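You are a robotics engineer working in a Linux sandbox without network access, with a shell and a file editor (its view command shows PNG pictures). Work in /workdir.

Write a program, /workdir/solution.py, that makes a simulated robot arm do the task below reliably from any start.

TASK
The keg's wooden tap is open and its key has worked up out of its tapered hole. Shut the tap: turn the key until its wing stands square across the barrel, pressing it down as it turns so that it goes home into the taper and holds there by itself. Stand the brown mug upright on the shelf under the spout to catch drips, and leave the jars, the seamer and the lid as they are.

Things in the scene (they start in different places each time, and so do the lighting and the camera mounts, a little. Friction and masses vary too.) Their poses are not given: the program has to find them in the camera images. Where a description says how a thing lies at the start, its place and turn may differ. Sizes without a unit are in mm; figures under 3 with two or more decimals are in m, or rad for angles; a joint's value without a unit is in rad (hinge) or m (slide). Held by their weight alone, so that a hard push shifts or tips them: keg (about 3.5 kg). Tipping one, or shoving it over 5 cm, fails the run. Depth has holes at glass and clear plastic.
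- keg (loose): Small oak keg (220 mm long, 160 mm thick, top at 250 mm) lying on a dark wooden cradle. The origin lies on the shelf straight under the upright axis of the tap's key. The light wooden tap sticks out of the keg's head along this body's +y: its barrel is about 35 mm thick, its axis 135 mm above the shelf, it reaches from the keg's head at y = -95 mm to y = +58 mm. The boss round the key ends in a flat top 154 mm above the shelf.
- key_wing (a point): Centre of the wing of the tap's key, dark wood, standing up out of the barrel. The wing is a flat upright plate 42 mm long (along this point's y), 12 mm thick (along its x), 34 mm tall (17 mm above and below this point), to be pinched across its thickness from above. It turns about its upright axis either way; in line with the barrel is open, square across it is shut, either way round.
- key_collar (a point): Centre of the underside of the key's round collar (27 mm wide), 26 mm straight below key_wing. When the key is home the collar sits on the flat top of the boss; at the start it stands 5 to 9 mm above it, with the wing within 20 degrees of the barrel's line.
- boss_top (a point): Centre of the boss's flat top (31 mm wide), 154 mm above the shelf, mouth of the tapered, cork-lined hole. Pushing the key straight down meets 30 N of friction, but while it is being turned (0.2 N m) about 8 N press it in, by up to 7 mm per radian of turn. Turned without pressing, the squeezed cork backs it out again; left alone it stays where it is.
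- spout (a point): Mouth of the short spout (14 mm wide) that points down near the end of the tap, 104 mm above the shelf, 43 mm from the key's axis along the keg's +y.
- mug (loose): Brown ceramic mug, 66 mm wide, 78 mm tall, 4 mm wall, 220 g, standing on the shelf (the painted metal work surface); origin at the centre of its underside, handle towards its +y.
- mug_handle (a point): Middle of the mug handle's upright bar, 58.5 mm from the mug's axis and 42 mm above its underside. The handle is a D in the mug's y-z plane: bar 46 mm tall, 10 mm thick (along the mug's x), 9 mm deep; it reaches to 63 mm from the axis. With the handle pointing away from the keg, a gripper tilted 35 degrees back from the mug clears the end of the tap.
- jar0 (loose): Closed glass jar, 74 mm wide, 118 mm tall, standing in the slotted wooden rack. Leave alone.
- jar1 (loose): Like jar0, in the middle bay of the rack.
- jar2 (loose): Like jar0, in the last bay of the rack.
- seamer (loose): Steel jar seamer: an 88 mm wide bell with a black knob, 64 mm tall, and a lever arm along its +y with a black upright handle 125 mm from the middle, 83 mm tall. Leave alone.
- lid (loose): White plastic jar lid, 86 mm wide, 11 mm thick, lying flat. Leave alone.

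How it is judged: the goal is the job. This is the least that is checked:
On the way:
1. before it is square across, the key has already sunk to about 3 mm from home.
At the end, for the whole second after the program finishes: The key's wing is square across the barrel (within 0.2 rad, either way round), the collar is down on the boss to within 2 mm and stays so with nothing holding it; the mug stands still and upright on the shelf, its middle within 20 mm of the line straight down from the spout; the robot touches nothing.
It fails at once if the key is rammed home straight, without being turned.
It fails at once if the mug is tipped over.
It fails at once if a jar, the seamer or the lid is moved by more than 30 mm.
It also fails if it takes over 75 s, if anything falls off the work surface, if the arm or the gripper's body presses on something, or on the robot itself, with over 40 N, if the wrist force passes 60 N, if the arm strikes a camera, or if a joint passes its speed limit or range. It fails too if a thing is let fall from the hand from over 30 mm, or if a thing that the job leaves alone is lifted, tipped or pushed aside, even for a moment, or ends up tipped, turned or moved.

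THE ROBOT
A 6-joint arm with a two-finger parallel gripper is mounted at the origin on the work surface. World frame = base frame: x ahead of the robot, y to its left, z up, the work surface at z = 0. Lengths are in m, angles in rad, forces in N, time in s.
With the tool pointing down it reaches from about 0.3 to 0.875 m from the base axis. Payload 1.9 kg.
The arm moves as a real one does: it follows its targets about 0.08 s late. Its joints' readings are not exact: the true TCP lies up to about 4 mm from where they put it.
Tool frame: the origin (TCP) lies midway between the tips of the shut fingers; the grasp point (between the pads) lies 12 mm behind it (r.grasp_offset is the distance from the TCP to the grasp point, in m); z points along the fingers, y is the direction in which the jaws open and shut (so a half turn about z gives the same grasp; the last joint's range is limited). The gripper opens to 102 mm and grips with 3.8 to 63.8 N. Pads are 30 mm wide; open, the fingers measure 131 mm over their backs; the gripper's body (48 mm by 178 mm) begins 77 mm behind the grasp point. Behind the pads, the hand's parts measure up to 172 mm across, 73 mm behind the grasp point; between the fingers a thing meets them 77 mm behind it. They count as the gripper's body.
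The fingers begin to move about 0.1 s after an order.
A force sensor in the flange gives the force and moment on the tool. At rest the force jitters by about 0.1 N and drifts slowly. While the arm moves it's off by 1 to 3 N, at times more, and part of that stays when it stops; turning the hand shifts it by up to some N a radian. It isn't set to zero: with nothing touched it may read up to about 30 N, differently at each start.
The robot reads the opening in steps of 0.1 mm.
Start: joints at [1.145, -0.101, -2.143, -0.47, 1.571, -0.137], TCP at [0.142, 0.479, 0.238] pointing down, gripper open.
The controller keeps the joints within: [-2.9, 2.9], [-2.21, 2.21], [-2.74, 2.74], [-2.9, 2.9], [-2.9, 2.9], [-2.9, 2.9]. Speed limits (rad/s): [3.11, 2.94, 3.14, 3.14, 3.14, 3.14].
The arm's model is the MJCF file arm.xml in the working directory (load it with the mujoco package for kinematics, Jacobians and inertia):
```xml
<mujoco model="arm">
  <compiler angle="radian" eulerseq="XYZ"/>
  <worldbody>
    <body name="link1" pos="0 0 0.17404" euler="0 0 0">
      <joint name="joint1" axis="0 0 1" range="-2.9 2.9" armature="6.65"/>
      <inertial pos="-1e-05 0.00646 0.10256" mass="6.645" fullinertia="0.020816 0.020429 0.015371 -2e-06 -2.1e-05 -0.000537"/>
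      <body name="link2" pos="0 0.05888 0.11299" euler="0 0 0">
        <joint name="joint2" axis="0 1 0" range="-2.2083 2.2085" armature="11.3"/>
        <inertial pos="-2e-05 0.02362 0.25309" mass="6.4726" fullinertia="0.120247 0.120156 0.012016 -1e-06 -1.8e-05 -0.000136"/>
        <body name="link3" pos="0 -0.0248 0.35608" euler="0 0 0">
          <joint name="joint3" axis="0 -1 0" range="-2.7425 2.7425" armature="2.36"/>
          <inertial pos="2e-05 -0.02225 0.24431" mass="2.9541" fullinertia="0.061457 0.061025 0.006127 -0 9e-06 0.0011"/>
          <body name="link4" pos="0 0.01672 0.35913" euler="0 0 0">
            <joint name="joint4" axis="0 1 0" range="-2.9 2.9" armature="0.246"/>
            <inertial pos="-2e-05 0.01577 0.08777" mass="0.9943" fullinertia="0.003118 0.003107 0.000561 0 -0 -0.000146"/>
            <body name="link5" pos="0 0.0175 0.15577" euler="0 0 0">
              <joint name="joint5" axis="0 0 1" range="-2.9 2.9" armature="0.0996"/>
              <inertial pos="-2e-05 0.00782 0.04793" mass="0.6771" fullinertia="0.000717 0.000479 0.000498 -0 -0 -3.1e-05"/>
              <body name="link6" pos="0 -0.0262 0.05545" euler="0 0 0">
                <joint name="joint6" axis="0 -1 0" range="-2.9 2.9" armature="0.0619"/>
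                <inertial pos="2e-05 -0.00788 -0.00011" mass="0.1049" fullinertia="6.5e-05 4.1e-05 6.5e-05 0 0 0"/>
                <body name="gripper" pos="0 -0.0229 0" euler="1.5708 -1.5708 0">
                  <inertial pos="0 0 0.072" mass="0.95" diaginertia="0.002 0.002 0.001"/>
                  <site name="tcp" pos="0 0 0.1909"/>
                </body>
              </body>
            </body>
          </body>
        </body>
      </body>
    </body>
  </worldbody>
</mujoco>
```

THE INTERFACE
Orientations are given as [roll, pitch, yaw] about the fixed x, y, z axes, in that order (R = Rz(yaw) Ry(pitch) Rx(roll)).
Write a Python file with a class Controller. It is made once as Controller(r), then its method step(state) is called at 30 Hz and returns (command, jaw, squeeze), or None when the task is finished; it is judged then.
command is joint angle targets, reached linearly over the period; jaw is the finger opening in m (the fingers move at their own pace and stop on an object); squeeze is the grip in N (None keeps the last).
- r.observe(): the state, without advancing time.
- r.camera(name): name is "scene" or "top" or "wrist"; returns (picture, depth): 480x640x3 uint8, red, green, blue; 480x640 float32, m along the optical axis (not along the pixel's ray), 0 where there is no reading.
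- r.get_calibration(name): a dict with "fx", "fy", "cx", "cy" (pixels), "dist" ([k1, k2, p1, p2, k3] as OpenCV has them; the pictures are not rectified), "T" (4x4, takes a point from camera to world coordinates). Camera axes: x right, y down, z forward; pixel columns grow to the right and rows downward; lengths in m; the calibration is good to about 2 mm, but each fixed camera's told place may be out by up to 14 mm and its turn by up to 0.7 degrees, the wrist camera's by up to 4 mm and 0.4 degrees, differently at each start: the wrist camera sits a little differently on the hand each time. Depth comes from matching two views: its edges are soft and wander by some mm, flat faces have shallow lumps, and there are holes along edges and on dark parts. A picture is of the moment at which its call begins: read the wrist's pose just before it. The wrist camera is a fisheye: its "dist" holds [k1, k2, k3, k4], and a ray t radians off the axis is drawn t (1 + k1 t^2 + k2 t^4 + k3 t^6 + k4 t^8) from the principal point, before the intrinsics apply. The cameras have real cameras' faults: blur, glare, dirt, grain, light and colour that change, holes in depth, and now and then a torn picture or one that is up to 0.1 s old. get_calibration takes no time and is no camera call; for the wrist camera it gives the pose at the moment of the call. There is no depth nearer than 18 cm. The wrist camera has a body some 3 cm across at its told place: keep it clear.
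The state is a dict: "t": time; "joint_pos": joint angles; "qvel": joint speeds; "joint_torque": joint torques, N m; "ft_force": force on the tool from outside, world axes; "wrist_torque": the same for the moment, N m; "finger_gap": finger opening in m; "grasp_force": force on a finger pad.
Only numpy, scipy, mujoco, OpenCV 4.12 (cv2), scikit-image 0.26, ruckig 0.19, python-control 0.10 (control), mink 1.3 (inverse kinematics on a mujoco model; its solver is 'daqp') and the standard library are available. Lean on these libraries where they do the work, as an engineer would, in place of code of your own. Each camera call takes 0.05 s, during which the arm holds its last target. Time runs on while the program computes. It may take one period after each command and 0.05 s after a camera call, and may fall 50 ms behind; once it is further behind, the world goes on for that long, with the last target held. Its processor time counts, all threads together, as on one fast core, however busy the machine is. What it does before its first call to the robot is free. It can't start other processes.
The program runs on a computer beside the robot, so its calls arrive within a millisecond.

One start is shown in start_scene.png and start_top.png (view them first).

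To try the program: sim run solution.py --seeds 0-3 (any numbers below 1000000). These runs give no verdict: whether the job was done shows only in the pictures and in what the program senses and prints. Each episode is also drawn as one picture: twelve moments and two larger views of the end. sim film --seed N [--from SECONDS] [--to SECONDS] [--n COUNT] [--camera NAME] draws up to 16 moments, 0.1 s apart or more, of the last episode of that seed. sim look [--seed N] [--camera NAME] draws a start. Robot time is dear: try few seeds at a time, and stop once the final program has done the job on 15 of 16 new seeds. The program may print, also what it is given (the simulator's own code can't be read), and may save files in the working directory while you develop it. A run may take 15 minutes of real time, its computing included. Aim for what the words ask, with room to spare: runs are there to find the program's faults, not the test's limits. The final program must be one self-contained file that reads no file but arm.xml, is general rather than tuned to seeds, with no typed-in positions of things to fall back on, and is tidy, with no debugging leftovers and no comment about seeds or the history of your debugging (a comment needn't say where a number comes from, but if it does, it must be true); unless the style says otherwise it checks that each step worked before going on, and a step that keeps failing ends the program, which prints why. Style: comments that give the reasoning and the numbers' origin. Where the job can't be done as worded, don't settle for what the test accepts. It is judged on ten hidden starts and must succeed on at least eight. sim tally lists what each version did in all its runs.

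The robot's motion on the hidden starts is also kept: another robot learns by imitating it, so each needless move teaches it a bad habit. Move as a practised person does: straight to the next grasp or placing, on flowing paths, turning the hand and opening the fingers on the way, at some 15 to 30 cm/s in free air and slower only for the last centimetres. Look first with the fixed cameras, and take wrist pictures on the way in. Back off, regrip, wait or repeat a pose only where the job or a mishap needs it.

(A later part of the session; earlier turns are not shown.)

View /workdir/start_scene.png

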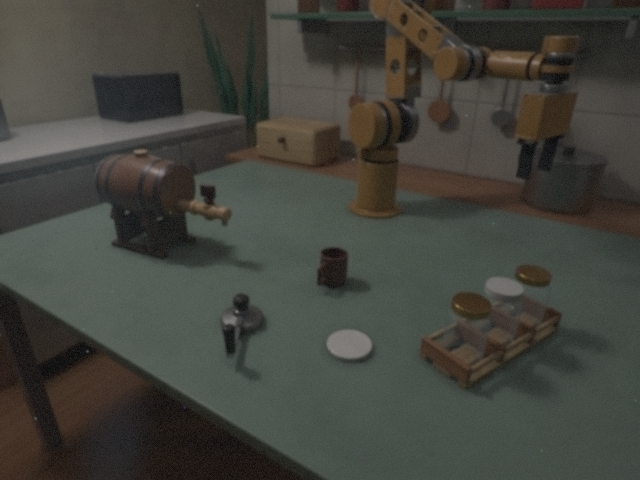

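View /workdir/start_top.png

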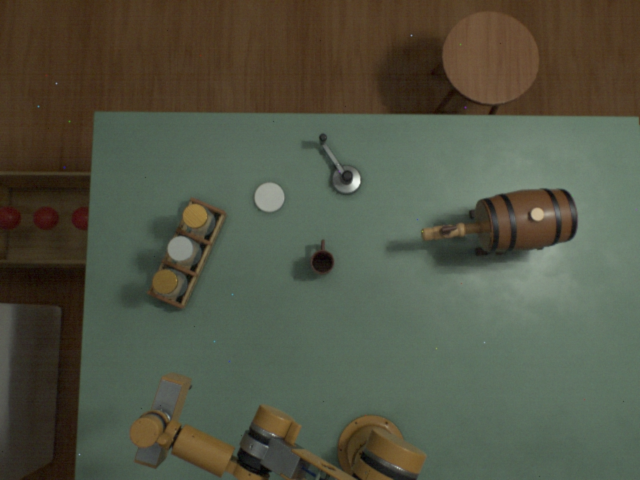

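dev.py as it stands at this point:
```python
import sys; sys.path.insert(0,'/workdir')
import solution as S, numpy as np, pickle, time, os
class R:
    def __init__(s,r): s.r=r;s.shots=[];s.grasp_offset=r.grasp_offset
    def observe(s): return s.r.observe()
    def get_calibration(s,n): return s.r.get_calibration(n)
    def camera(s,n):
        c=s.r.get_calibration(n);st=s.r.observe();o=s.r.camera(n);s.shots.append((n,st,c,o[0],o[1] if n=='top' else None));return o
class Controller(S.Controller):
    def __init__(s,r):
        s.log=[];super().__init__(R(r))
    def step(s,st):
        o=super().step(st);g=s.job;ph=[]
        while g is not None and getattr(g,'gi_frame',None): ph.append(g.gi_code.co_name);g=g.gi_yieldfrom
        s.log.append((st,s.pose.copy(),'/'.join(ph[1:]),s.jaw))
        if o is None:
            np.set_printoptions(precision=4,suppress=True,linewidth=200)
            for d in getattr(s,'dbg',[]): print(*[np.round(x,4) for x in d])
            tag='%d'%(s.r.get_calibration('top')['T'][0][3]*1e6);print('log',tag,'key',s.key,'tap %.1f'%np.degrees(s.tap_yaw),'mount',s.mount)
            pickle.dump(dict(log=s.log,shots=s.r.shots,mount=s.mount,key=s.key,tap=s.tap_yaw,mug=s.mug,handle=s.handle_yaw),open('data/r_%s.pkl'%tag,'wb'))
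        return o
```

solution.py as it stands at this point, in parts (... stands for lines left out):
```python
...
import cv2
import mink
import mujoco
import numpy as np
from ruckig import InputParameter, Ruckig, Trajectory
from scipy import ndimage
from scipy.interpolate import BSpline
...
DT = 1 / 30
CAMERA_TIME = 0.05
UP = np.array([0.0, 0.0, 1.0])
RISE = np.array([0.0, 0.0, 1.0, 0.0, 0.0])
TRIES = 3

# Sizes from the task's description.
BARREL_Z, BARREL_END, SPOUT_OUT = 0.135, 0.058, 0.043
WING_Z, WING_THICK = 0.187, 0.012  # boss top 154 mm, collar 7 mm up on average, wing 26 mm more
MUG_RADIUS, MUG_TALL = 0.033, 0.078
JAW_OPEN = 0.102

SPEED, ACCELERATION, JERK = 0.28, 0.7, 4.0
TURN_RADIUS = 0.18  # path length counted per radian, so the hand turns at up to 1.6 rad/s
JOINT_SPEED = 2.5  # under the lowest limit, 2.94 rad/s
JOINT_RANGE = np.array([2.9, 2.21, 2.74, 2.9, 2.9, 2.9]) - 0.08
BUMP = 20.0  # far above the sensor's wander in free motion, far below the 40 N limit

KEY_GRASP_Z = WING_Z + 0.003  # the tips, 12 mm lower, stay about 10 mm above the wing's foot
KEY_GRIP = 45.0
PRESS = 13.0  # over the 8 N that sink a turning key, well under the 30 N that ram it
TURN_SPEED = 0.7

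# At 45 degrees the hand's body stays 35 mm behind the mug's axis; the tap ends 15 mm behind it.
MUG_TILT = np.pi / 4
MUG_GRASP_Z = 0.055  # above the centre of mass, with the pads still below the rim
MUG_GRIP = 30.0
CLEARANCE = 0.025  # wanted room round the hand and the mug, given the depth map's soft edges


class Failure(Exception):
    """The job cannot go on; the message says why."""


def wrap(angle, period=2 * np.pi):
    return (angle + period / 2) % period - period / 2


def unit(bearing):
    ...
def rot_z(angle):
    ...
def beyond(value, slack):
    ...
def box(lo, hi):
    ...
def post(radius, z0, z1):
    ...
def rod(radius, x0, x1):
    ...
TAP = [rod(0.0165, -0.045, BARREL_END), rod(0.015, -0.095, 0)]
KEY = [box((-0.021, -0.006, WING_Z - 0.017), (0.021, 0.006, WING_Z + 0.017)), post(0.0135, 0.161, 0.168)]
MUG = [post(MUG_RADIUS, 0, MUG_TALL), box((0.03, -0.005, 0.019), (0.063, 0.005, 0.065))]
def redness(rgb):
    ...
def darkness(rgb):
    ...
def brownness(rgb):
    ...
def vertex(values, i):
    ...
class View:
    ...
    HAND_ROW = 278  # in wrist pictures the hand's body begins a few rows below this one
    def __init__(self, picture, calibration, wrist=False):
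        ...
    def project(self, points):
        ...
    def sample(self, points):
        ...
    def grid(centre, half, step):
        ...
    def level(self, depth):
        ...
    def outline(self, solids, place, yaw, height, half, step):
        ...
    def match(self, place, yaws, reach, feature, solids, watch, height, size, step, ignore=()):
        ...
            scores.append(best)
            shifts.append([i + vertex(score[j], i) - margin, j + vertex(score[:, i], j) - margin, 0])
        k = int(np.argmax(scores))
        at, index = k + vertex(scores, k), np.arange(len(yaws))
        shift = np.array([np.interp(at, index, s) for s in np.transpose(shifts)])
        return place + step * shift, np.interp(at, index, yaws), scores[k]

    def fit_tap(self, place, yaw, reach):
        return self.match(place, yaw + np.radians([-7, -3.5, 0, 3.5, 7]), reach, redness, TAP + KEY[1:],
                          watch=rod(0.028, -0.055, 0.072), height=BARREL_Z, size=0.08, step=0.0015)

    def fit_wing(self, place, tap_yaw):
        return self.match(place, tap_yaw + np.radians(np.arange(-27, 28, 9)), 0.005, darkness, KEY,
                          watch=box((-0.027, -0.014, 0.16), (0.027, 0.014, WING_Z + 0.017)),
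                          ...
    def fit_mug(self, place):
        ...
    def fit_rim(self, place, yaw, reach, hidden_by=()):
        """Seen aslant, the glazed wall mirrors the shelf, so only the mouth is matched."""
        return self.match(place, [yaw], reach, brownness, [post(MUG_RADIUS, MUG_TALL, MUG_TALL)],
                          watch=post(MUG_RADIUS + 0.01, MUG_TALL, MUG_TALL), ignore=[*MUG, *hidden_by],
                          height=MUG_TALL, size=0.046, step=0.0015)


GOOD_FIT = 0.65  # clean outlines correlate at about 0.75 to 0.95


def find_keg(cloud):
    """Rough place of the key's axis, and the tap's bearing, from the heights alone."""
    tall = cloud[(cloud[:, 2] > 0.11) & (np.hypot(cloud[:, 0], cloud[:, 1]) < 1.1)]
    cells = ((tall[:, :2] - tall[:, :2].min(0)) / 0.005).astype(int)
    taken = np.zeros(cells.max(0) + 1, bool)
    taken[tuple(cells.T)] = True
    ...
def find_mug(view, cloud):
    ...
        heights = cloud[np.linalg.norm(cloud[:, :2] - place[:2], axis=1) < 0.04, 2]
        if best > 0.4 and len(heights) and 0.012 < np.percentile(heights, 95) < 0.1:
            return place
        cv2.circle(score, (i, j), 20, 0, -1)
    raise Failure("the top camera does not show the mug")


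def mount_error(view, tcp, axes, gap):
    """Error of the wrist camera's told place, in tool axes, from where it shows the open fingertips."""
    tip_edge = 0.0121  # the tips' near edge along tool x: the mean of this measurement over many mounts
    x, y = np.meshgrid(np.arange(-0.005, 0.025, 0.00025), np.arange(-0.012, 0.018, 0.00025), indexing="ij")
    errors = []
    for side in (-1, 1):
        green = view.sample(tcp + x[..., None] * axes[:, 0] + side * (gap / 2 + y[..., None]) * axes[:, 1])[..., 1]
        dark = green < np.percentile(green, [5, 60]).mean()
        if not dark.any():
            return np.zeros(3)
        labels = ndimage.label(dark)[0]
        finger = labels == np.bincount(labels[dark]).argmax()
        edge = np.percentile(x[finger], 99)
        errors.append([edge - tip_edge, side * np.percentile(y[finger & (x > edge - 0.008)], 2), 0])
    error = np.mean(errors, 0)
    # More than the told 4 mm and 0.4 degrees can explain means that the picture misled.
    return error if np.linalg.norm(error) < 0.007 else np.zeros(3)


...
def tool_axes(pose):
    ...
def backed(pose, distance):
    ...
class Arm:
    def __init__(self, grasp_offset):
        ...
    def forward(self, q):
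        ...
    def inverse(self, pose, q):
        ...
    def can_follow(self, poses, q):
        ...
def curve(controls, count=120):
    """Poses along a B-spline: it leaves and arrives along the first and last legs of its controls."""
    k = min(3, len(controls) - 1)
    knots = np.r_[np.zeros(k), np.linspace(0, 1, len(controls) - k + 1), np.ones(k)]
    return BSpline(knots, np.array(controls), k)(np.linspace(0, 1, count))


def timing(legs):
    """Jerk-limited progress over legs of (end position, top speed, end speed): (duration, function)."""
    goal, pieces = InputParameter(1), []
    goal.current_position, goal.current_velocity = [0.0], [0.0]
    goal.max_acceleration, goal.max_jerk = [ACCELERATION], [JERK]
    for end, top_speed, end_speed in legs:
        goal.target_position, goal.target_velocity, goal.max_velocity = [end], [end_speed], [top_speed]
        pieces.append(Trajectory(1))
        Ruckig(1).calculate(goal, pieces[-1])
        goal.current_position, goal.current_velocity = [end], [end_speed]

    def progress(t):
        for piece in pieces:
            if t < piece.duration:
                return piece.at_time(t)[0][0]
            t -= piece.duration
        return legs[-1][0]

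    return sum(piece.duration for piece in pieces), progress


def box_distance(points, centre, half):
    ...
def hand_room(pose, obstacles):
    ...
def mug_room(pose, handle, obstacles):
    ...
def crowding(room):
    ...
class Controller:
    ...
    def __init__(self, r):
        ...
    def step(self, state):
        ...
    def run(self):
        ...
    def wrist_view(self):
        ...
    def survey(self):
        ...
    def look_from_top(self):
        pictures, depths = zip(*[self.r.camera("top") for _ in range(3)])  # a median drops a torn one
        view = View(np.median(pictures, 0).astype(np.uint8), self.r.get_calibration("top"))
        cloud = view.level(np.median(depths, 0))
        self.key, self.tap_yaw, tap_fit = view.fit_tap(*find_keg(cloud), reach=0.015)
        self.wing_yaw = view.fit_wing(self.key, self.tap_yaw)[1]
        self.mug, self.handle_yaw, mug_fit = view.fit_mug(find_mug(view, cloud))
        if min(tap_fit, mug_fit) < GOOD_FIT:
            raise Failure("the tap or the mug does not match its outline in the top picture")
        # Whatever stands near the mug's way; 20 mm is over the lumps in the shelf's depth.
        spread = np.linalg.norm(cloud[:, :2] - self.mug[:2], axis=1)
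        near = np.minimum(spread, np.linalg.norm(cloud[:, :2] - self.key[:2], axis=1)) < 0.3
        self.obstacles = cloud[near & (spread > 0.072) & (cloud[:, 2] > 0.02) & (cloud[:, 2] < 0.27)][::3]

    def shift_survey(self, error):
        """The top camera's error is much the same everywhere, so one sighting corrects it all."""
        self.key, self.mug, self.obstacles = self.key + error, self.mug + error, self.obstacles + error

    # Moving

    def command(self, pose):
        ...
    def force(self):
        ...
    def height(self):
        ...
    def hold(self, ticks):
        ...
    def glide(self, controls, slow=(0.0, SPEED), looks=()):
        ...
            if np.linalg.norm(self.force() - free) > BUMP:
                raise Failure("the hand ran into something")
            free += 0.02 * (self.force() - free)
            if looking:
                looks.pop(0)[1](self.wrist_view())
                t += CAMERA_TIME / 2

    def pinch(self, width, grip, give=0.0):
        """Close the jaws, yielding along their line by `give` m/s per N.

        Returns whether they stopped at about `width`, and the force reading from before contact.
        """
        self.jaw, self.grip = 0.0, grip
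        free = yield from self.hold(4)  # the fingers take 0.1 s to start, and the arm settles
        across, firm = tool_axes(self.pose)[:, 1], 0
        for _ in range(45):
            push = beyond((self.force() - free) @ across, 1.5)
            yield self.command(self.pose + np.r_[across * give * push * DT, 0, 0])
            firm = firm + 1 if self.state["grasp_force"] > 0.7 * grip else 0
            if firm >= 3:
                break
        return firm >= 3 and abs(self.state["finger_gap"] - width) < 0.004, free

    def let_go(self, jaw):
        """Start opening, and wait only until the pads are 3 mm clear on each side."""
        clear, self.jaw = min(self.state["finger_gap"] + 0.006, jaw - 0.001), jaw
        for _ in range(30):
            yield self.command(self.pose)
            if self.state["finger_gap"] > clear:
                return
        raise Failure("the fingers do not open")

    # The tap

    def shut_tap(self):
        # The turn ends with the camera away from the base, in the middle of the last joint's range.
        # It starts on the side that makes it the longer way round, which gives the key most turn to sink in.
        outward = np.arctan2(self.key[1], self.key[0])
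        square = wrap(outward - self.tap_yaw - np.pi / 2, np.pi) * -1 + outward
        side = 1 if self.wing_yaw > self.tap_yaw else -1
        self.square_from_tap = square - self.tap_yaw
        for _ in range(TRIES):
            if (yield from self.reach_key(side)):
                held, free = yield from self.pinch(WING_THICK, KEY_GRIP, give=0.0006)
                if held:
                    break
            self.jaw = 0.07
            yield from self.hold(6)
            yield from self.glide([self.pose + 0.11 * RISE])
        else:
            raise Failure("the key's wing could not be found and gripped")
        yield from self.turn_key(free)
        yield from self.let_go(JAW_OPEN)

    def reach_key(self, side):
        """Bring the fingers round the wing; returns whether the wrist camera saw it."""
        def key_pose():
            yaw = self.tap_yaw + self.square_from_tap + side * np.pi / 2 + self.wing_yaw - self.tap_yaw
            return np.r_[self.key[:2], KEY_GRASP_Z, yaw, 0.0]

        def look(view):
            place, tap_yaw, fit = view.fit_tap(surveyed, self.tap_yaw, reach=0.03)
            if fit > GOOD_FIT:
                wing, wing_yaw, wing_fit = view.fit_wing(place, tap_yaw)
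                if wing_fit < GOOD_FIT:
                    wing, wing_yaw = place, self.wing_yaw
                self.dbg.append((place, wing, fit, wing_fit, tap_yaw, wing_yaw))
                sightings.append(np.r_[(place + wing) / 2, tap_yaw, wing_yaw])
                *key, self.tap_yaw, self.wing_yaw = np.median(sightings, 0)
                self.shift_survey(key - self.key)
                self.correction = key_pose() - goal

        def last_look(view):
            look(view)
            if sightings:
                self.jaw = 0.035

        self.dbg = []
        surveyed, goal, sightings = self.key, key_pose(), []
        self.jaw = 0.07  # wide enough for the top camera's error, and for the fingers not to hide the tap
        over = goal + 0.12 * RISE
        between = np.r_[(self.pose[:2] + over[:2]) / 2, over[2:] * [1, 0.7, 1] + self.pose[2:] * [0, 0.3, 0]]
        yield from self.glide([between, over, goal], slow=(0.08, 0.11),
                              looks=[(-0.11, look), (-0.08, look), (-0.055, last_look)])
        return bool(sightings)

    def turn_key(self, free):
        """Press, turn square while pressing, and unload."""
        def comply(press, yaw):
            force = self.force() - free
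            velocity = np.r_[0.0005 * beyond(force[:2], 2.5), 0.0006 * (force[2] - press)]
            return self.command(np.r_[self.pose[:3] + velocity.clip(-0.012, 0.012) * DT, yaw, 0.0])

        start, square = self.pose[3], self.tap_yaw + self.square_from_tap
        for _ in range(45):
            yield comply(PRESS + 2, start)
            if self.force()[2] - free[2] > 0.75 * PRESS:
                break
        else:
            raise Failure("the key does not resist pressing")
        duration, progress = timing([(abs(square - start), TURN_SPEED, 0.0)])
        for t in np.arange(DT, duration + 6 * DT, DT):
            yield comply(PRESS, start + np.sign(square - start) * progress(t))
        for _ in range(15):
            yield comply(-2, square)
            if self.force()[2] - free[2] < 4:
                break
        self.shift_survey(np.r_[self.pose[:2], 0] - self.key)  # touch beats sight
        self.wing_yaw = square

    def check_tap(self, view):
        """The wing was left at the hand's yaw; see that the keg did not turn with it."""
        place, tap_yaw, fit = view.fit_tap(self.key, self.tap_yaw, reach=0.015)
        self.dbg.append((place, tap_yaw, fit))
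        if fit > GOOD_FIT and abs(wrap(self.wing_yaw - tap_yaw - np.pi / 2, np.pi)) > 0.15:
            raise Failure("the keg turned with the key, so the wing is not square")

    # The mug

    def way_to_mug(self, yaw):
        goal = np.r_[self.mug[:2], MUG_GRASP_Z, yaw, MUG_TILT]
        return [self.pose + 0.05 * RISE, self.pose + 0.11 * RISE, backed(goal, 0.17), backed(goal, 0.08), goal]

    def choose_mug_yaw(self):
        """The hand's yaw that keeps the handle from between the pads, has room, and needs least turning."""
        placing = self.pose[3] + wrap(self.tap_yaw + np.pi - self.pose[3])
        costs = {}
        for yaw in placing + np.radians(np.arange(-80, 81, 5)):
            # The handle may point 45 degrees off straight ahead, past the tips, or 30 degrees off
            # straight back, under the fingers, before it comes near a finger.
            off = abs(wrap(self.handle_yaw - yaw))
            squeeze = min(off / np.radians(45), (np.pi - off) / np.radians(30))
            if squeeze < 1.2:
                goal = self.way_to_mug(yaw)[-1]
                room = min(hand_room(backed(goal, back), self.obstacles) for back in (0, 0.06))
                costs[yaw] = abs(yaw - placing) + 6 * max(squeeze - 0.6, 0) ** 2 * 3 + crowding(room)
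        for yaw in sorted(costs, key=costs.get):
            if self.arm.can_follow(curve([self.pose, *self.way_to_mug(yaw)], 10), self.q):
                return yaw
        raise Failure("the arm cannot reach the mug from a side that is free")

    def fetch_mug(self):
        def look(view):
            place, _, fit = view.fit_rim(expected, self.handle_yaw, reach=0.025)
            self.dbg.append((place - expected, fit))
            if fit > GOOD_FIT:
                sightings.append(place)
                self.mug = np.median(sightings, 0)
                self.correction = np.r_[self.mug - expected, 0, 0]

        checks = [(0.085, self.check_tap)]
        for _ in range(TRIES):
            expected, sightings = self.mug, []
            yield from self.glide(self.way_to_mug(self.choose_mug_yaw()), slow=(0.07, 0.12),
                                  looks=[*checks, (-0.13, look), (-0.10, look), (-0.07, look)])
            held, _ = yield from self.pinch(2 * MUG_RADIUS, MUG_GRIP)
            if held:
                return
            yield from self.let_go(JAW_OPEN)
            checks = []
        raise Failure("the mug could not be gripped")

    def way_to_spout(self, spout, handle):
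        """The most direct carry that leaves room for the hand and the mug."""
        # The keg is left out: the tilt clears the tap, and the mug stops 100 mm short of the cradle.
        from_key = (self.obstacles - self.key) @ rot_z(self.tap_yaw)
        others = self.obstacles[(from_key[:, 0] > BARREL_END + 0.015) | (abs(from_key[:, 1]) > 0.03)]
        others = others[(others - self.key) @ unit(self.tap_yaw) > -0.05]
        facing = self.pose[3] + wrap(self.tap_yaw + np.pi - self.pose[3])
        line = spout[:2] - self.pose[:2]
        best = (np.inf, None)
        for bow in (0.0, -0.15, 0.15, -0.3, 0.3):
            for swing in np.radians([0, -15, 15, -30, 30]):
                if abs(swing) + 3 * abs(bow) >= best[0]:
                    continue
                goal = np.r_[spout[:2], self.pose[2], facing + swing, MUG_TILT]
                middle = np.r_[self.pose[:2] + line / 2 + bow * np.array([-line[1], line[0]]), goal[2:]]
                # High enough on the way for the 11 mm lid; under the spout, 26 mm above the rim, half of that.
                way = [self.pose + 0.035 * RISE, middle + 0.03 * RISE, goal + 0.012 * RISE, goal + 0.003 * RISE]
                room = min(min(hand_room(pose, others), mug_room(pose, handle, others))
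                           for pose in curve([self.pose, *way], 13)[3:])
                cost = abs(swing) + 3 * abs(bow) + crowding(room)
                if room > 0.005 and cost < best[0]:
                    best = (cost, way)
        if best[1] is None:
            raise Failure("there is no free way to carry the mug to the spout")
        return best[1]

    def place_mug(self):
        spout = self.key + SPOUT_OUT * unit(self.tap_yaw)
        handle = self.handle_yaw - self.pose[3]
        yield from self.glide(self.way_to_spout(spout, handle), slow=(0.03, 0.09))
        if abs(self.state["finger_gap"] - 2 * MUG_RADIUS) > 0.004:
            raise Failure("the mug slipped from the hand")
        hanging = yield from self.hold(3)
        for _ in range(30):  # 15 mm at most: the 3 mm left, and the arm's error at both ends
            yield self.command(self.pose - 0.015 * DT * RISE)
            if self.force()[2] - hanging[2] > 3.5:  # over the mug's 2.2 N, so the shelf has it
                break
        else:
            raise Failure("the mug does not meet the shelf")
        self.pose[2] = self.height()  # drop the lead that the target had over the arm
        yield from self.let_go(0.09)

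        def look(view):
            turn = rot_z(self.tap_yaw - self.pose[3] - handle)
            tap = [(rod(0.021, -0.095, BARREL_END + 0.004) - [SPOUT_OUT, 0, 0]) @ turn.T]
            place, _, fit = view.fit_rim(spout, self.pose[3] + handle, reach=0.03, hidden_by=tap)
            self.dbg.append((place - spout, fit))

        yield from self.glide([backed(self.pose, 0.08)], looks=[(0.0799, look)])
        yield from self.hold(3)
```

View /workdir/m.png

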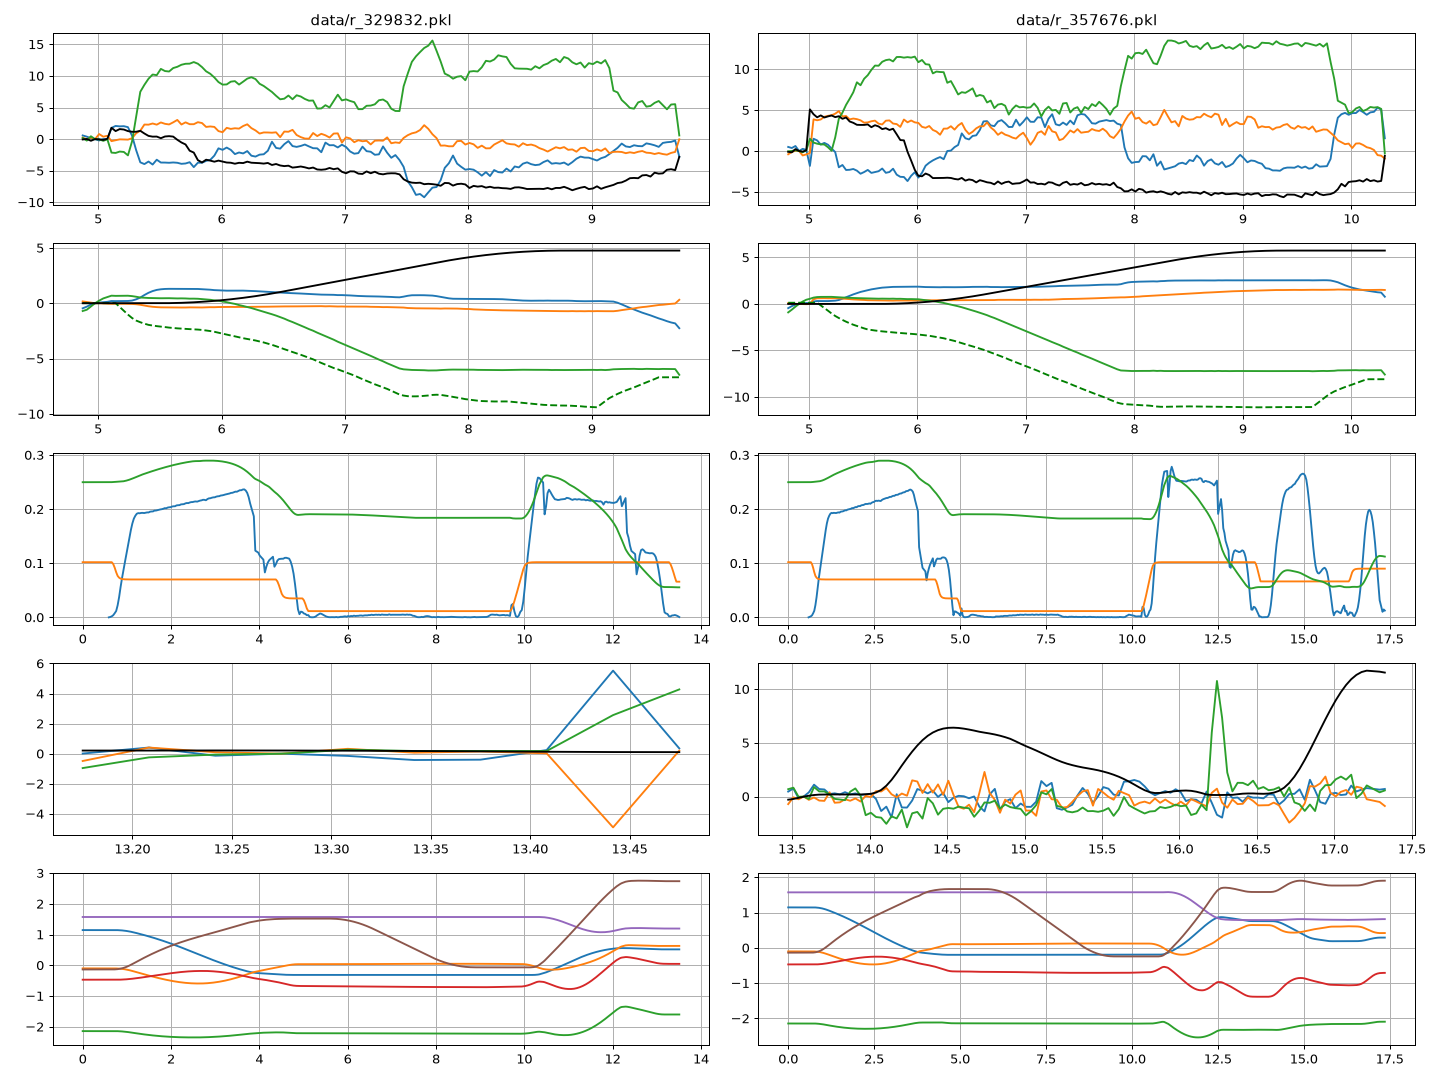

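```bash
cd /workdir; cat > t3.py <<'E'
import pickle,numpy as np,matplotlib;matplotlib.use('Agg');import matplotlib.pyplot as plt,solution as S,glob
fig,ax=plt.subplots(2,4,figsize=(20,11))
for a,f in zip(ax.ravel(),sorted(glob.glob('data/g_*'))):
    D=pickle.load(open(f,'rb'))
    class R:
        i=0
        def camera(s,n): s.i+=1;return D[n][s.i%len(D[n])][1:]
        def get_calibration(s,n): return D[n][0][0]
    c=S.Controller.__new__(S.Controller);c.r=R();c.look_from_top();o=(c.obstacles-c.key)@S.rot_z(c.tap_yaw)
    a.scatter(o[:,0],o[:,1],c=o[:,2],s=8,cmap='turbo',vmin=0,vmax=.2);m=(c.mug-c.key)@S.rot_z(c.tap_yaw);a.plot(*m[:2],'k+');a.set_aspect(1);a.grid()
plt.tight_layout();plt.savefig('m.png',dpi=90)
E
python t3.py
```

View /workdir/m.png

View /workdir/pics/film_14_3.png

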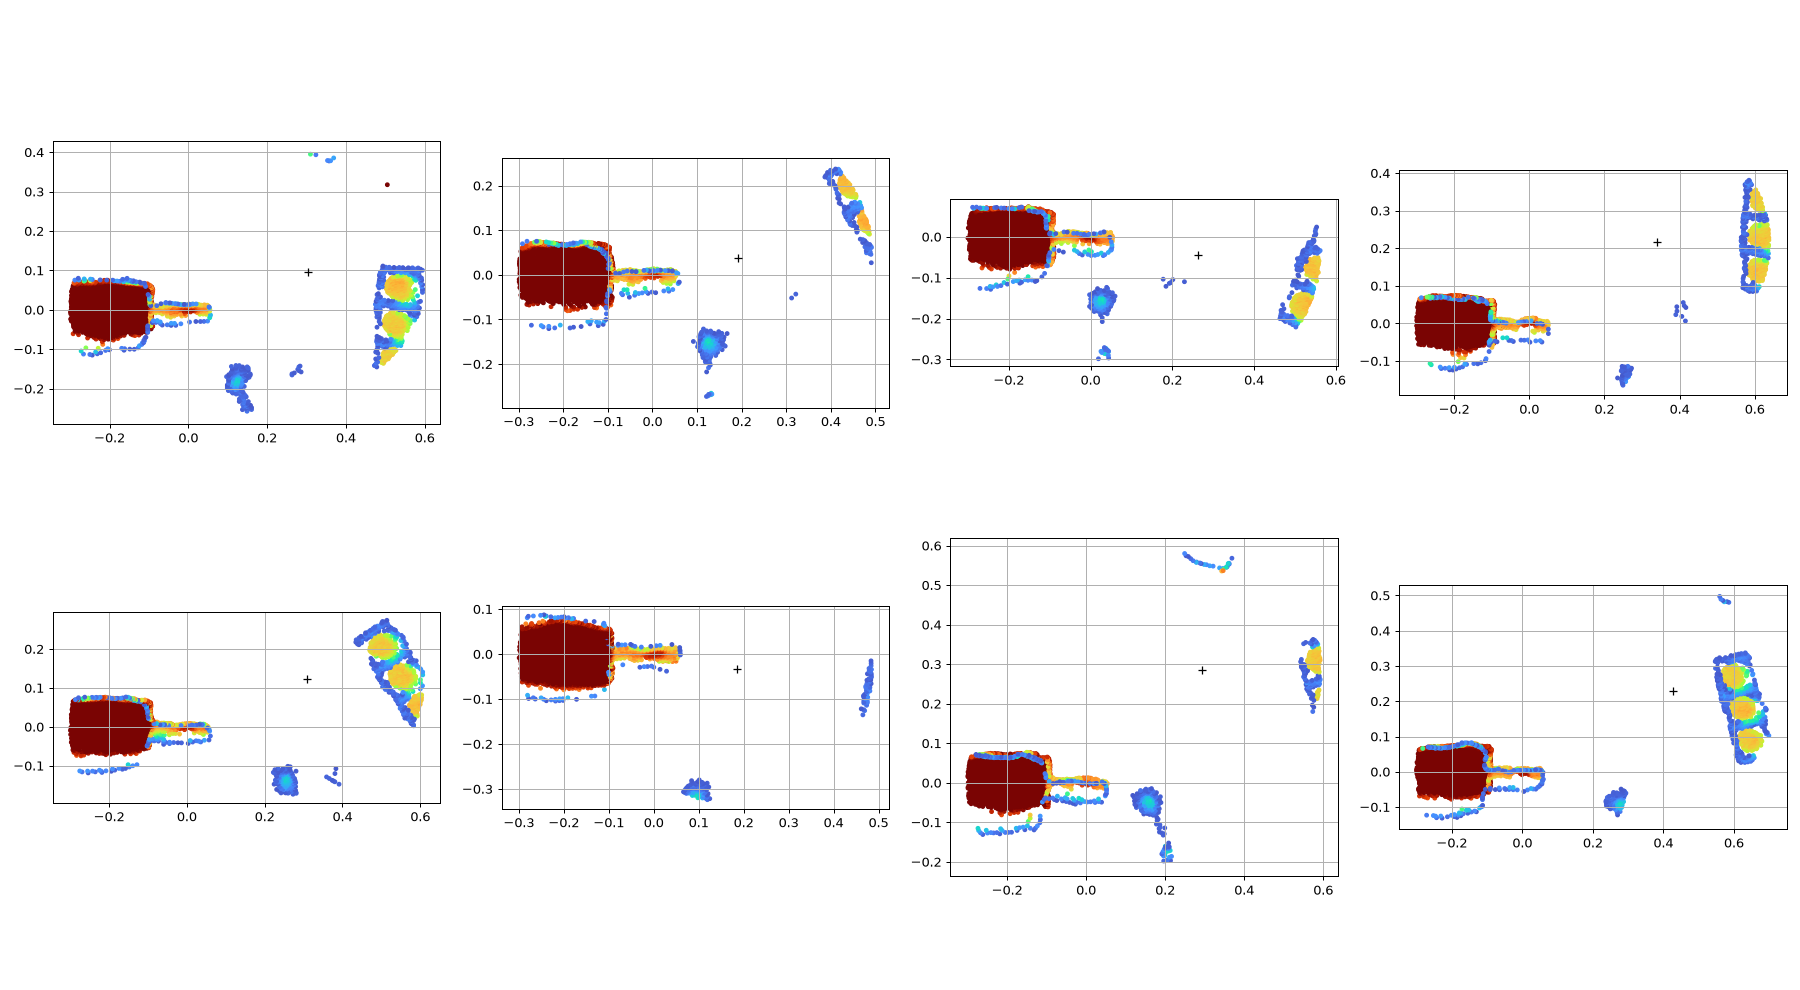

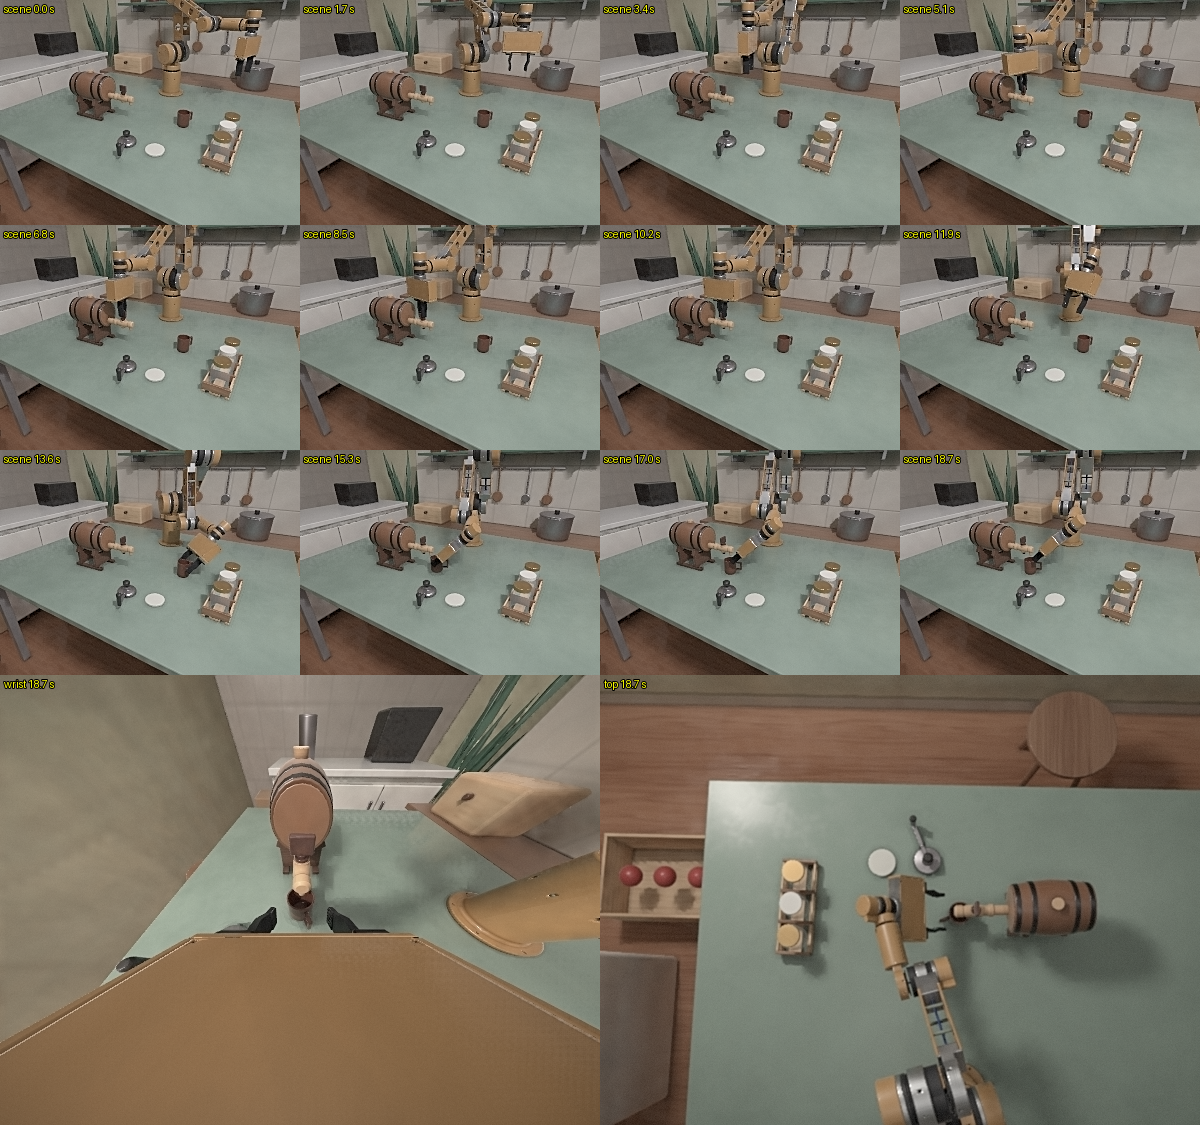

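```bash
cd /workdir; cat > ed.py <<'E'
s=open('solution.py').read()
def rep(a,b):
    global s
    assert s.count(a)==1,a
    s=s.replace(a,b)
def span(a,b,new):
    global s
    i=s.index(a);j=s.index(b,i) if b else len(s)
    s=s[:i]+new+s[j:]
rep("TURN_SPEED = 0.7\n","TURN_SPEED, TURN_ACCELERATION = 0.8, 2.5\n")
rep('def timing(legs):','def timing(legs, acceleration=ACCELERATION):')
rep('[ACCELERATION], [JERK]','[acceleration], [acceleration / RAMP_TIME]')
rep('SPEED, ACCELERATION, JERK = 0.28, 0.7, 4.0','SPEED, ACCELERATION, RAMP_TIME = 0.28, 0.7, 0.17')
span("        # Whatever stands near","    def shift_survey",'''        self.obstacles = find_obstacles(view, cloud, self.key, self.tap_yaw, self.mug)

''')
rep('def mount_error(','''def find_obstacles(view, cloud, key, tap_yaw, mug):
    """Points on whatever stands near the mug's way, other than the mug and the keg."""
    cloud = cloud[(cloud[:, 2] > 0.026) & (cloud[:, 2] < 0.15)]  # over the flat lid and the depth's lumps
    from_mug, from_key = (np.linalg.norm(cloud[:, :2] - place[:2], axis=1) for place in (mug, key))
    # Soft edges hang a skirt of false points below the tap, along the rays that graze it.
    rays = cloud - view.eye
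    along, across, _ = ((view.eye + rays * (BARREL_Z - view.eye[2]) / rays[:, 2:] - key) @ rot_z(tap_yaw)).T
    keg = ((along < BARREL_END + 0.025) & (abs(across) < 0.045)) | ((along < -0.06) & (abs(across) < 0.13))
    return cloud[~keg & (from_mug > 0.075) & (np.minimum(from_mug, from_key) < 0.3)][::3]


def mount_error(''')
span("    def pinch(","    def let_go",'''    def pinch(self, width, grip):
        """Close the jaws, slowly for the last 12 mm, yielding along their line so as not to drag the thing.

        Returns whether they stopped at about `width`, and the force reading from before contact.
        """
        self.jaw, self.grip = width + 0.012, grip
        free = yield from self.hold(4)  # the fingers take 0.1 s to start, and the arm settles
        across, firm = tool_axes(self.pose)[:, 1], 0
        for _ in range(45):
            self.jaw = max(self.jaw - 0.06 * DT, 0.0)
            push = beyond((self.force() - free) @ across, 1.5)
            yield self.command(self.pose + np.r_[across * GIVE * push * DT, 0, 0])
            firm = firm + 1 if self.state["grasp_force"] > 0.7 * grip else 0
            if firm == 2:
                break
        self.jaw = 0.0
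        return firm == 2 and self.holds(width), free

    def holds(self, width):
        return abs(self.state["finger_gap"] - width) < 0.004

''')
rep('''        """Start opening, and wait only until the pads are 3 mm clear on each side."""
''','''        """Stop pressing, start opening, and wait only until the pads are 3 mm clear on each side."""
        self.pose[2] = self.height()
''')
rep("KEY_GRASP_Z =","GIVE = 0.001  # m/s per N; with the arm's measured 4.5 N/mm a force settles in about 0.2 s\n\nKEY_GRASP_Z =")
span("    def shut_tap",None,'''    def shut_tap(self):
        # The turn ends with the camera away from the base, mid-range for the last joint. It starts
        # on the side that makes it the longer way round, which gives the key most turn to sink in.
        outward = np.arctan2(self.key[1], self.key[0])
        to_square = outward + wrap(self.tap_yaw + np.pi / 2 - outward, np.pi) - self.tap_yaw
        to_start = to_square + np.copysign(np.pi / 2, self.wing_yaw - self.tap_yaw)
        for _ in range(TRIES):
            if (yield from self.reach_key(to_start)):
                held, free = yield from self.pinch(WING_THICK, KEY_GRIP)
                if held:
                    break
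                yield from self.let_go(0.07)
            print("The wing was missed; backing off to look again.")
            yield from self.glide([self.pose + 0.13 * RISE])
        else:
            raise Failure("the key's wing could not be found and gripped")
        yield from self.turn_key(self.tap_yaw + to_square, free)
        yield from self.let_go(JAW_OPEN)

    def reach_key(self, to_start):
        """Bring the fingers round the wing; returns whether the wrist camera saw the tap."""
        def key_pose():
            return np.r_[self.key[:2], KEY_GRASP_Z, self.wing_yaw + to_start, 0.0]

        def look(view):
            place, tap_yaw, fit = view.fit_tap(surveyed, self.tap_yaw, reach=0.03)
            if fit > GOOD_FIT:
                wing, wing_yaw, wing_fit = view.fit_wing(place, tap_yaw)
                if wing_fit < GOOD_FIT:
                    wing, wing_yaw = place, self.wing_yaw
                # Shading misleads each outline by a few mm, so the two are averaged.
                sightings.append(np.r_[(place + wing) / 2, tap_yaw, wing_yaw])
                *key, self.tap_yaw, self.wing_yaw = np.median(sightings, 0)
                self.shift_survey(key - self.key)
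                self.correction = key_pose() - goal

        def last_look(view):
            look(view)
            if sightings:
                self.jaw = 0.04

        surveyed, goal, sightings = self.key, key_pose(), []
        self.jaw = 0.07  # wide enough for the top camera's error, and for the fingers not to hide the tap
        over = goal + 0.13 * RISE
        between = (self.pose + over) / 2
        between[2:4] = over[2], 0.3 * self.pose[3] + 0.7 * over[3]  # rise and turn early
        yield from self.glide([between, over, goal + 0.06 * RISE, goal], slow=(0.07, 0.12),
                              looks=[(-0.115, look), (-0.085, look), (-0.055, last_look)])
        return bool(sightings)

    def turn_key(self, square, free):
        """Press, then turn to the yaw `square` while pressing, and see that the key went home."""
        def comply(yaw):
            force = self.force() - free
            # Sideways, 2.5 N is left alone: the reading drifts about that much as the hand turns.
            velocity = GIVE * np.r_[0.6 * beyond(force[:2], 2.5), force[2] - PRESS]
            return self.command(np.r_[self.pose[:3] + velocity.clip(-0.012, 0.012) * DT, yaw, 0.0])

        def pressing():
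            return self.force()[2] - free[2] > 0.7 * PRESS

        def turn_to(end):
            """Returns how far the key sank in the last 0.15 rad: up to 1 mm if it is not yet home."""
            begin, before = self.pose[3], self.height()
            duration, progress = timing([(abs(end - begin), TURN_SPEED, 0.0)], TURN_ACCELERATION)
            for t in np.arange(DT, duration + 4 * DT, DT):  # three periods more for the arm's lag
                yield comply(begin + np.sign(end - begin) * progress(t))
                if abs(end - self.pose[3]) > 0.12:  # the hand is a little behind its target
                    before = self.height()
                if not self.holds(WING_THICK):
                    raise Failure("the wing slipped from the fingers")
            return before - self.height()

        start, top = self.pose[3], self.height()
        for _ in range(30):
            yield comply(start)
            if pressing():
                break
        else:
            raise Failure("the key does not resist pressing")
        for attempt in range(TRIES):
            if attempt:
                print("The key is not home yet; working it back and forth.")
                yield from turn_to(square + np.copysign(0.5, start - square))
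            still_sinking = (yield from turn_to(square)) > 0.0005
            if pressing() and not still_sinking and top - self.height() > 0.0035:  # it stood at least 5 mm up
                break
        else:
            raise Failure("the key does not go home")
        self.shift_survey(np.r_[self.pose[:2], 0] - self.key)  # the hand has followed the key's axis
        self.wing_yaw = square

    def check_tap(self, view):
        """The wing was left at the hand's yaw; see that the keg did not turn with it."""
        _, tap_yaw, fit = view.fit_tap(self.key, self.tap_yaw, reach=0.015, spread=np.radians(14))
        if fit > GOOD_FIT and abs(wrap(self.wing_yaw - tap_yaw - np.pi / 2, np.pi)) > 0.17:
            raise Failure("the keg turned with the key, so the wing is not square")

    # The mug

    def mug_pose(self, yaw):
        return np.r_[self.mug[:2], MUG_GRASP_Z, yaw, MUG_TILT]

    def facing_keg(self):
        return self.pose[3] + wrap(self.tap_yaw + np.pi - self.pose[3])

    def way_to_mug(self, yaw):
        """Up off the key, across, and down along the fingers."""
        goal = self.mug_pose(yaw)
        return [self.pose + 0.05 * RISE, self.pose + 0.11 * RISE, backed(goal, 0.17), backed(goal, 0.08), goal]

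    def choose_mug_yaw(self):
        """The hand's yaw that keeps the handle from the pads, has room, and needs least turning later."""
        tap = rod(0.02, -0.095, BARREL_END) @ rot_z(self.tap_yaw).T + self.key
        obstacles, costs = np.vstack([self.obstacles, tap]), {}
        for swing in np.radians(np.arange(-90, 91, 5)):
            yaw = self.facing_keg() + swing
            # The handle may point 50 degrees off straight ahead, past the tips, or 35 degrees off
            # straight back, under the fingers, before a finger would touch it.
            off = abs(wrap(self.handle_yaw - yaw))
            tightness = min(off / np.radians(50), (np.pi - off) / np.radians(35))
            if tightness <= 1:
                room = min(hand_room(backed(self.mug_pose(yaw), back), obstacles) for back in (0, 0.06))
                if room > LEAST_ROOM:
                    costs[yaw] = abs(swing) + 20 * max(tightness - 0.55, 0) ** 2 + crowding(room)
        for yaw in sorted(costs, key=costs.get):
            if self.arm.can_follow(curve([self.pose, *self.way_to_mug(yaw)], 10), self.q):
                return yaw
        raise Failure("the arm cannot reach the mug from a side that is free")

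    def fetch_mug(self):
        def look(view):
            place, _, fit = view.fit_rim(expected, self.handle_yaw, reach=0.025)
            if fit > GOOD_FIT:
                sightings.append(place)
                self.mug = np.median(sightings, 0)
                self.correction = np.r_[self.mug - expected, 0, 0]

        yaw = self.choose_mug_yaw()
        way, checks = self.way_to_mug(yaw), [(0.085, self.check_tap)]
        for _ in range(TRIES):
            expected, sightings = self.mug, []
            yield from self.glide(way, slow=(0.06, 0.12), looks=[*checks, (-0.13, look), (-0.10, look), (-0.07, look)])
            held, _ = yield from self.pinch(2 * MUG_RADIUS, MUG_GRIP)
            if held:
                return
            print("The mug was missed; backing off to look again.")
            yield from self.let_go(JAW_OPEN)
            yield from self.glide([backed(self.pose, 0.15)])
            way, checks = [self.mug_pose(yaw)], []
        raise Failure("the mug could not be gripped")

    def way_to_spout(self, spout, handle):
        """The most direct carry that leaves room for the hand and the mug."""
        line = spout[:2] - self.pose[:2]
        best_cost, best = np.inf, None
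        for bow in (0.0, -0.15, 0.15, -0.3, 0.3):
            for swing in np.radians([0, -15, 15, -30, 30]):
                detour = abs(swing) + 3 * abs(bow)
                if detour >= best_cost:
                    continue
                goal = np.r_[spout[:2], self.pose[2], self.facing_keg() + swing, MUG_TILT]
                middle = np.r_[self.pose[:2] + line / 2 + bow * np.array([-line[1], line[0]]), goal[2:]]
                # High enough on the way for the 11 mm lid; low at the spout, which is 26 mm above the rim.
                way = [self.pose + 0.035 * RISE, middle + 0.03 * RISE, goal + 0.012 * RISE, goal + 0.003 * RISE]
                room = min(min(hand_room(pose, self.obstacles), mug_room(pose, handle, self.obstacles))
                           for pose in curve([self.pose, *way], 13)[2:])
                if room > LEAST_ROOM and detour + crowding(room) < best_cost:
                    best_cost, best = detour + crowding(room), way
        if best is None:
            raise Failure("there is no free way to carry the mug to the spout")
        return best

    def set_down(self):
        if not self.holds(2 * MUG_RADIUS):
            raise Failure("the mug slipped from the hand")
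        hanging = yield from self.hold(3)
        for _ in range(35):  # 14 mm at most: the 3 mm left, and the arm's error at both ends of the carry
            yield self.command(self.pose - 0.012 * DT * RISE)
            if self.force()[2] - hanging[2] > 3.0:  # over the mug's 2.2 N, so the shelf has it
                return
        raise Failure("the mug does not meet the shelf")

    def see_mug(self, spout, handle_yaw):
        """Where the mug stands, from its rim, of which the tap hides a part."""
        tap = (rod(0.021, -0.095, BARREL_END + 0.004) - [SPOUT_OUT, 0, 0]) @ rot_z(self.tap_yaw - handle_yaw).T
        for _ in range(TRIES):
            place, _, fit = self.wrist_view().fit_rim(spout, handle_yaw, reach=0.03, hidden_by=[tap])
            if fit > FAIR_FIT:
                return place
        raise Failure("the mug was set down, but the wrist camera cannot confirm where")

    def place_mug(self):
        spout = self.key + SPOUT_OUT * unit(self.tap_yaw)
        handle = self.handle_yaw - self.pose[3]
        way = self.way_to_spout(spout, handle)
        for tries_left in reversed(range(TRIES)):
            yield from self.glide(way, slow=(0.03, 0.09))
            yield from self.set_down()
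            yield from self.let_go(0.09)
            yield from self.glide([backed(self.pose, 0.08)])
            yield from self.hold(3)
            self.mug = self.see_mug(spout, self.pose[3] + handle)
            if np.linalg.norm(self.mug - spout) < 0.014:  # 20 mm, less the picture's error
                return
            if not tries_left:
                raise Failure("the mug does not stay under the spout")
            print("The mug stands off the spout's line; moving it.")
            yield from self.glide([self.mug_pose(self.pose[3])], slow=(0.06, 0.12))
            held, _ = yield from self.pinch(2 * MUG_RADIUS, MUG_GRIP)
            if not held:
                raise Failure("the mug could not be gripped again")
            way = [self.pose + 0.006 * RISE, way[-1]]
''')
rep('''    def fit_tap(self, place, yaw, reach):
        return self.match(place, yaw + np.radians([-7, -3.5, 0, 3.5, 7]), reach''','''    def fit_tap(self, place, yaw, reach, spread=np.radians(7)):
        return self.match(place, yaw + np.linspace(-spread, spread, 5), reach''')
rep("GOOD_FIT = 0.65  # clean outlines correlate at about 0.75 to 0.95\n","GOOD_FIT = 0.65  # clean outlines correlate at about 0.75 to 0.95\nFAIR_FIT = 0.5  # for the mug under the tap, partly hidden and against the cradle's shadow\n")
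rep("soft edges\n\n\nclass","soft edges\nLEAST_ROOM = 0.005\n\n\nclass")
open('solution.py','w').write(s)
E
python ed.py
python - <<'E'
s=open('dev.py').read()
s=s.replace("class Controller","""DBG=[]
_m=S.View.match
def m(self,place,yaws,reach,feature,solids,*a,**k):
    o=_m(self,place,yaws,reach,feature,solids,*a,**k)
    DBG.append('%s%s %.1f %.1f %.0f (%.2f)'%('w' if self.wrist else 'T',{.135:'tap',.187:'wing',.06:'mug',.078:'rim'}[k['height']],*(o[0][:2]*1e3),np.degrees(o[1]),o[2]));return o
S.View.match=m
class Controller""")
s=s.replace("for d in getattr(s,'dbg',[]): print(*[np.round(x,4) for x in d])","print(' | '.join(DBG));sp=s.key+.043*S.unit(s.tap_yaw);print('mug-spout',(s.mug-sp)[:2]*1e3)")
open('dev.py','w').write(s)
E
cat > off.py <<'E'
# offline kinematic check of the planned paths on random layouts
import numpy as np,solution as S,time
from solution import *
rng=np.random.default_rng(0);q0=np.array([1.145,-0.101,-2.143,-0.47,1.571,-0.137])
def dense(lo,hi,n=7): return np.array([[x,y,z] for x in np.linspace(lo[0],hi[0],n) for y in np.linspace(lo[1],hi[1],n) for z in np.linspace(lo[2],hi[2],n)])
barrel=np.vstack([rod(.018,x,x) for x in np.linspace(-.095,.058,16)]+[post(.007,.104,.11)+[.043,0,0]])
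keg=np.vstack([post(.08-.012*((x+.205)/.11)**2,x,x)[:,[2,0,1]]+[0,0,.17] for x in np.linspace(-.315,-.095,12)])
def room(p,gap,pts):
    l=(pts-p[:3])@tool_axes(p)
    return min([box_distance(l,(0,sg*(gap/2+.0075),-.031),(.015,.0075,.043)) for sg in(-1,1)]+[box_distance(l,(0,0,-.14),(.024,.089,.067)),np.linalg.norm(l-[.07,0,-.16],axis=1).min()-.02])
res=[];fail=0
class R:
    grasp_offset=.0115
    def observe(s): return dict(joint_pos=q0)
for it in range(250):
    c=Controller(R());key=np.array([rng.uniform(.41,.65),rng.uniform(-.17,0),0]);ty=np.pi/2+rng.uniform(-.36,.36)
    c.key,c.tap_yaw,c.mug,c.handle_yaw=key,ty,np.array([rng.uniform(.37,.6),rng.uniform(.15,.33),0]),rng.uniform(0,6.28);c.obstacles=np.zeros((0,3))
    W=lambda p,y=ty:p@rot_z(y).T+key
    out={};vmax=[0]
    def follow(way,pts,gap,name,extra=None):
        P=curve([c.pose,*way],50);r=1;
        for a,p in zip(P[:-1],P[1:]):
            q=c.arm.inverse(p,c.q);dt=np.linalg.norm((p-a)*[1,1,1,.18,.18])/.28;vmax[0]=max(vmax[0],abs(q-c.q).max()/dt);c.q=q;r=min(r,room(p,gap,pts))
            c.arm.forward(q);x=c.arm.config.data.body('link4').xpos;out['l4r']=min(out.get('l4r',1),np.hypot(*x[:2]));out['l4z']=min(out.get('l4z',1),x[2]);out['range']=min(out.get('range',9),(JOINT_RANGE+.08-abs(q)).min())
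            if extra: extra(p)
        c.pose=P[-1];out[name]=r
    dw=rng.uniform(-.35,.35);goal=np.r_[key[:2],KEY_GRASP_Z,ty-np.pi/2+np.copysign(np.pi/2,dw)+dw,0];over=goal+.13*RISE;b=(c.pose+over)/2;b[2:4]=over[2],.3*c.pose[3]+.7*over[3]
    wing=dense((-.021,-.006,.17),(.021,.006,.206))
    follow([b,over,goal+.06*RISE,goal],np.vstack([W(keg),W(wing,ty+dw)]),.07,'tokey')
    g=goal.copy();g[3]=ty-np.pi/2;g[2]-=.009;follow([g],W(keg),.012,'turn')
    try: t=time.process_time();yaw=c.choose_mug_yaw();out['-cpu']=t-time.process_time()
    except Failure: fail+=1;print('fail',c.mug,np.degrees([c.handle_yaw,ty]));continue
    mug=np.vstack([post(.033,z,z) for z in np.linspace(0,.078,8)]);hd=dense((.033,-.005,.019),(.063,.005,.065));M=np.vstack([mug,hd])@rot_z(c.handle_yaw).T+c.mug
    follow(c.way_to_mug(yaw),np.vstack([W(keg),W(barrel),W(wing,ty+np.pi/2)-[0,0,.009],M]),.102,'tomug')
    out['handle']=room(c.pose,.066,hd[np.hypot(*hd[:,:2].T)>.04]@rot_z(c.handle_yaw).T+c.mug)
    def ex(p):
        d=W(barrel)-(p[:3]-[0,0,MUG_GRASP_Z]);out['spout']=min(out.get('spout',1),np.hypot(np.maximum(np.hypot(*d[:,:2].T)-.033,0),np.maximum(d[:,2]-.078,0)).min())
    follow(c.way_to_spout(key+.043*unit(ty),c.handle_yaw-yaw),np.vstack([W(keg),W(barrel)]),.09,'carry',ex)
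    out['-v']=-vmax[0];res.append(out)
print(fail)
for k in res[0]: print(k,np.round(np.percentile([r[k] for r in res],[0,2,10,50]),4))
E
python off.py
```

```text
fail [0.39916793 0.30566009 0.        ] [ 21.39624209 108.30812307]
fail [0.4158399  0.22780769 0.        ] [184.28021346  75.65613758]
fail [0.38642398 0.29063495 0.        ] [171.06621602 109.40743115]
fail [0.44815657 0.15003991 0.        ] [173.62547856  70.54039958]
fail [0.42477999 0.1507936  0.        ] [11.84235576 84.77320362]
fail [0.44639342 0.25064806 0.        ] [ 19.96759891 102.71037239]
fail [0.49047683 0.17255551 0.        ] [165.16943491  87.85058865]
fail [0.37568036 0.21277122 0.        ] [ 3.10745915 92.42793101]
8
l4r [0.1111 0.1178 0.1422 0.1805]
l4z [0.1106 0.1177 0.1551 0.2237]
range [0.0774 0.0824 0.0968 0.2815]
tokey [0.0286 0.0286 0.0287 0.0288]
turn [0.0171 0.0171 0.0171 0.0171]
-cpu [-0.0297 -0.0234 -0.0187 -0.0037]
tomug [0.0145 0.0179 0.018  0.018 ]
handle [0.0051 0.0069 0.0112 0.0169]
spout [0.0037 0.0059 0.0081 0.0112]
carry [0.0168 0.0197 0.0197 0.0197]
-v [-2.4212 -2.208  -1.864  -1.6177]
```

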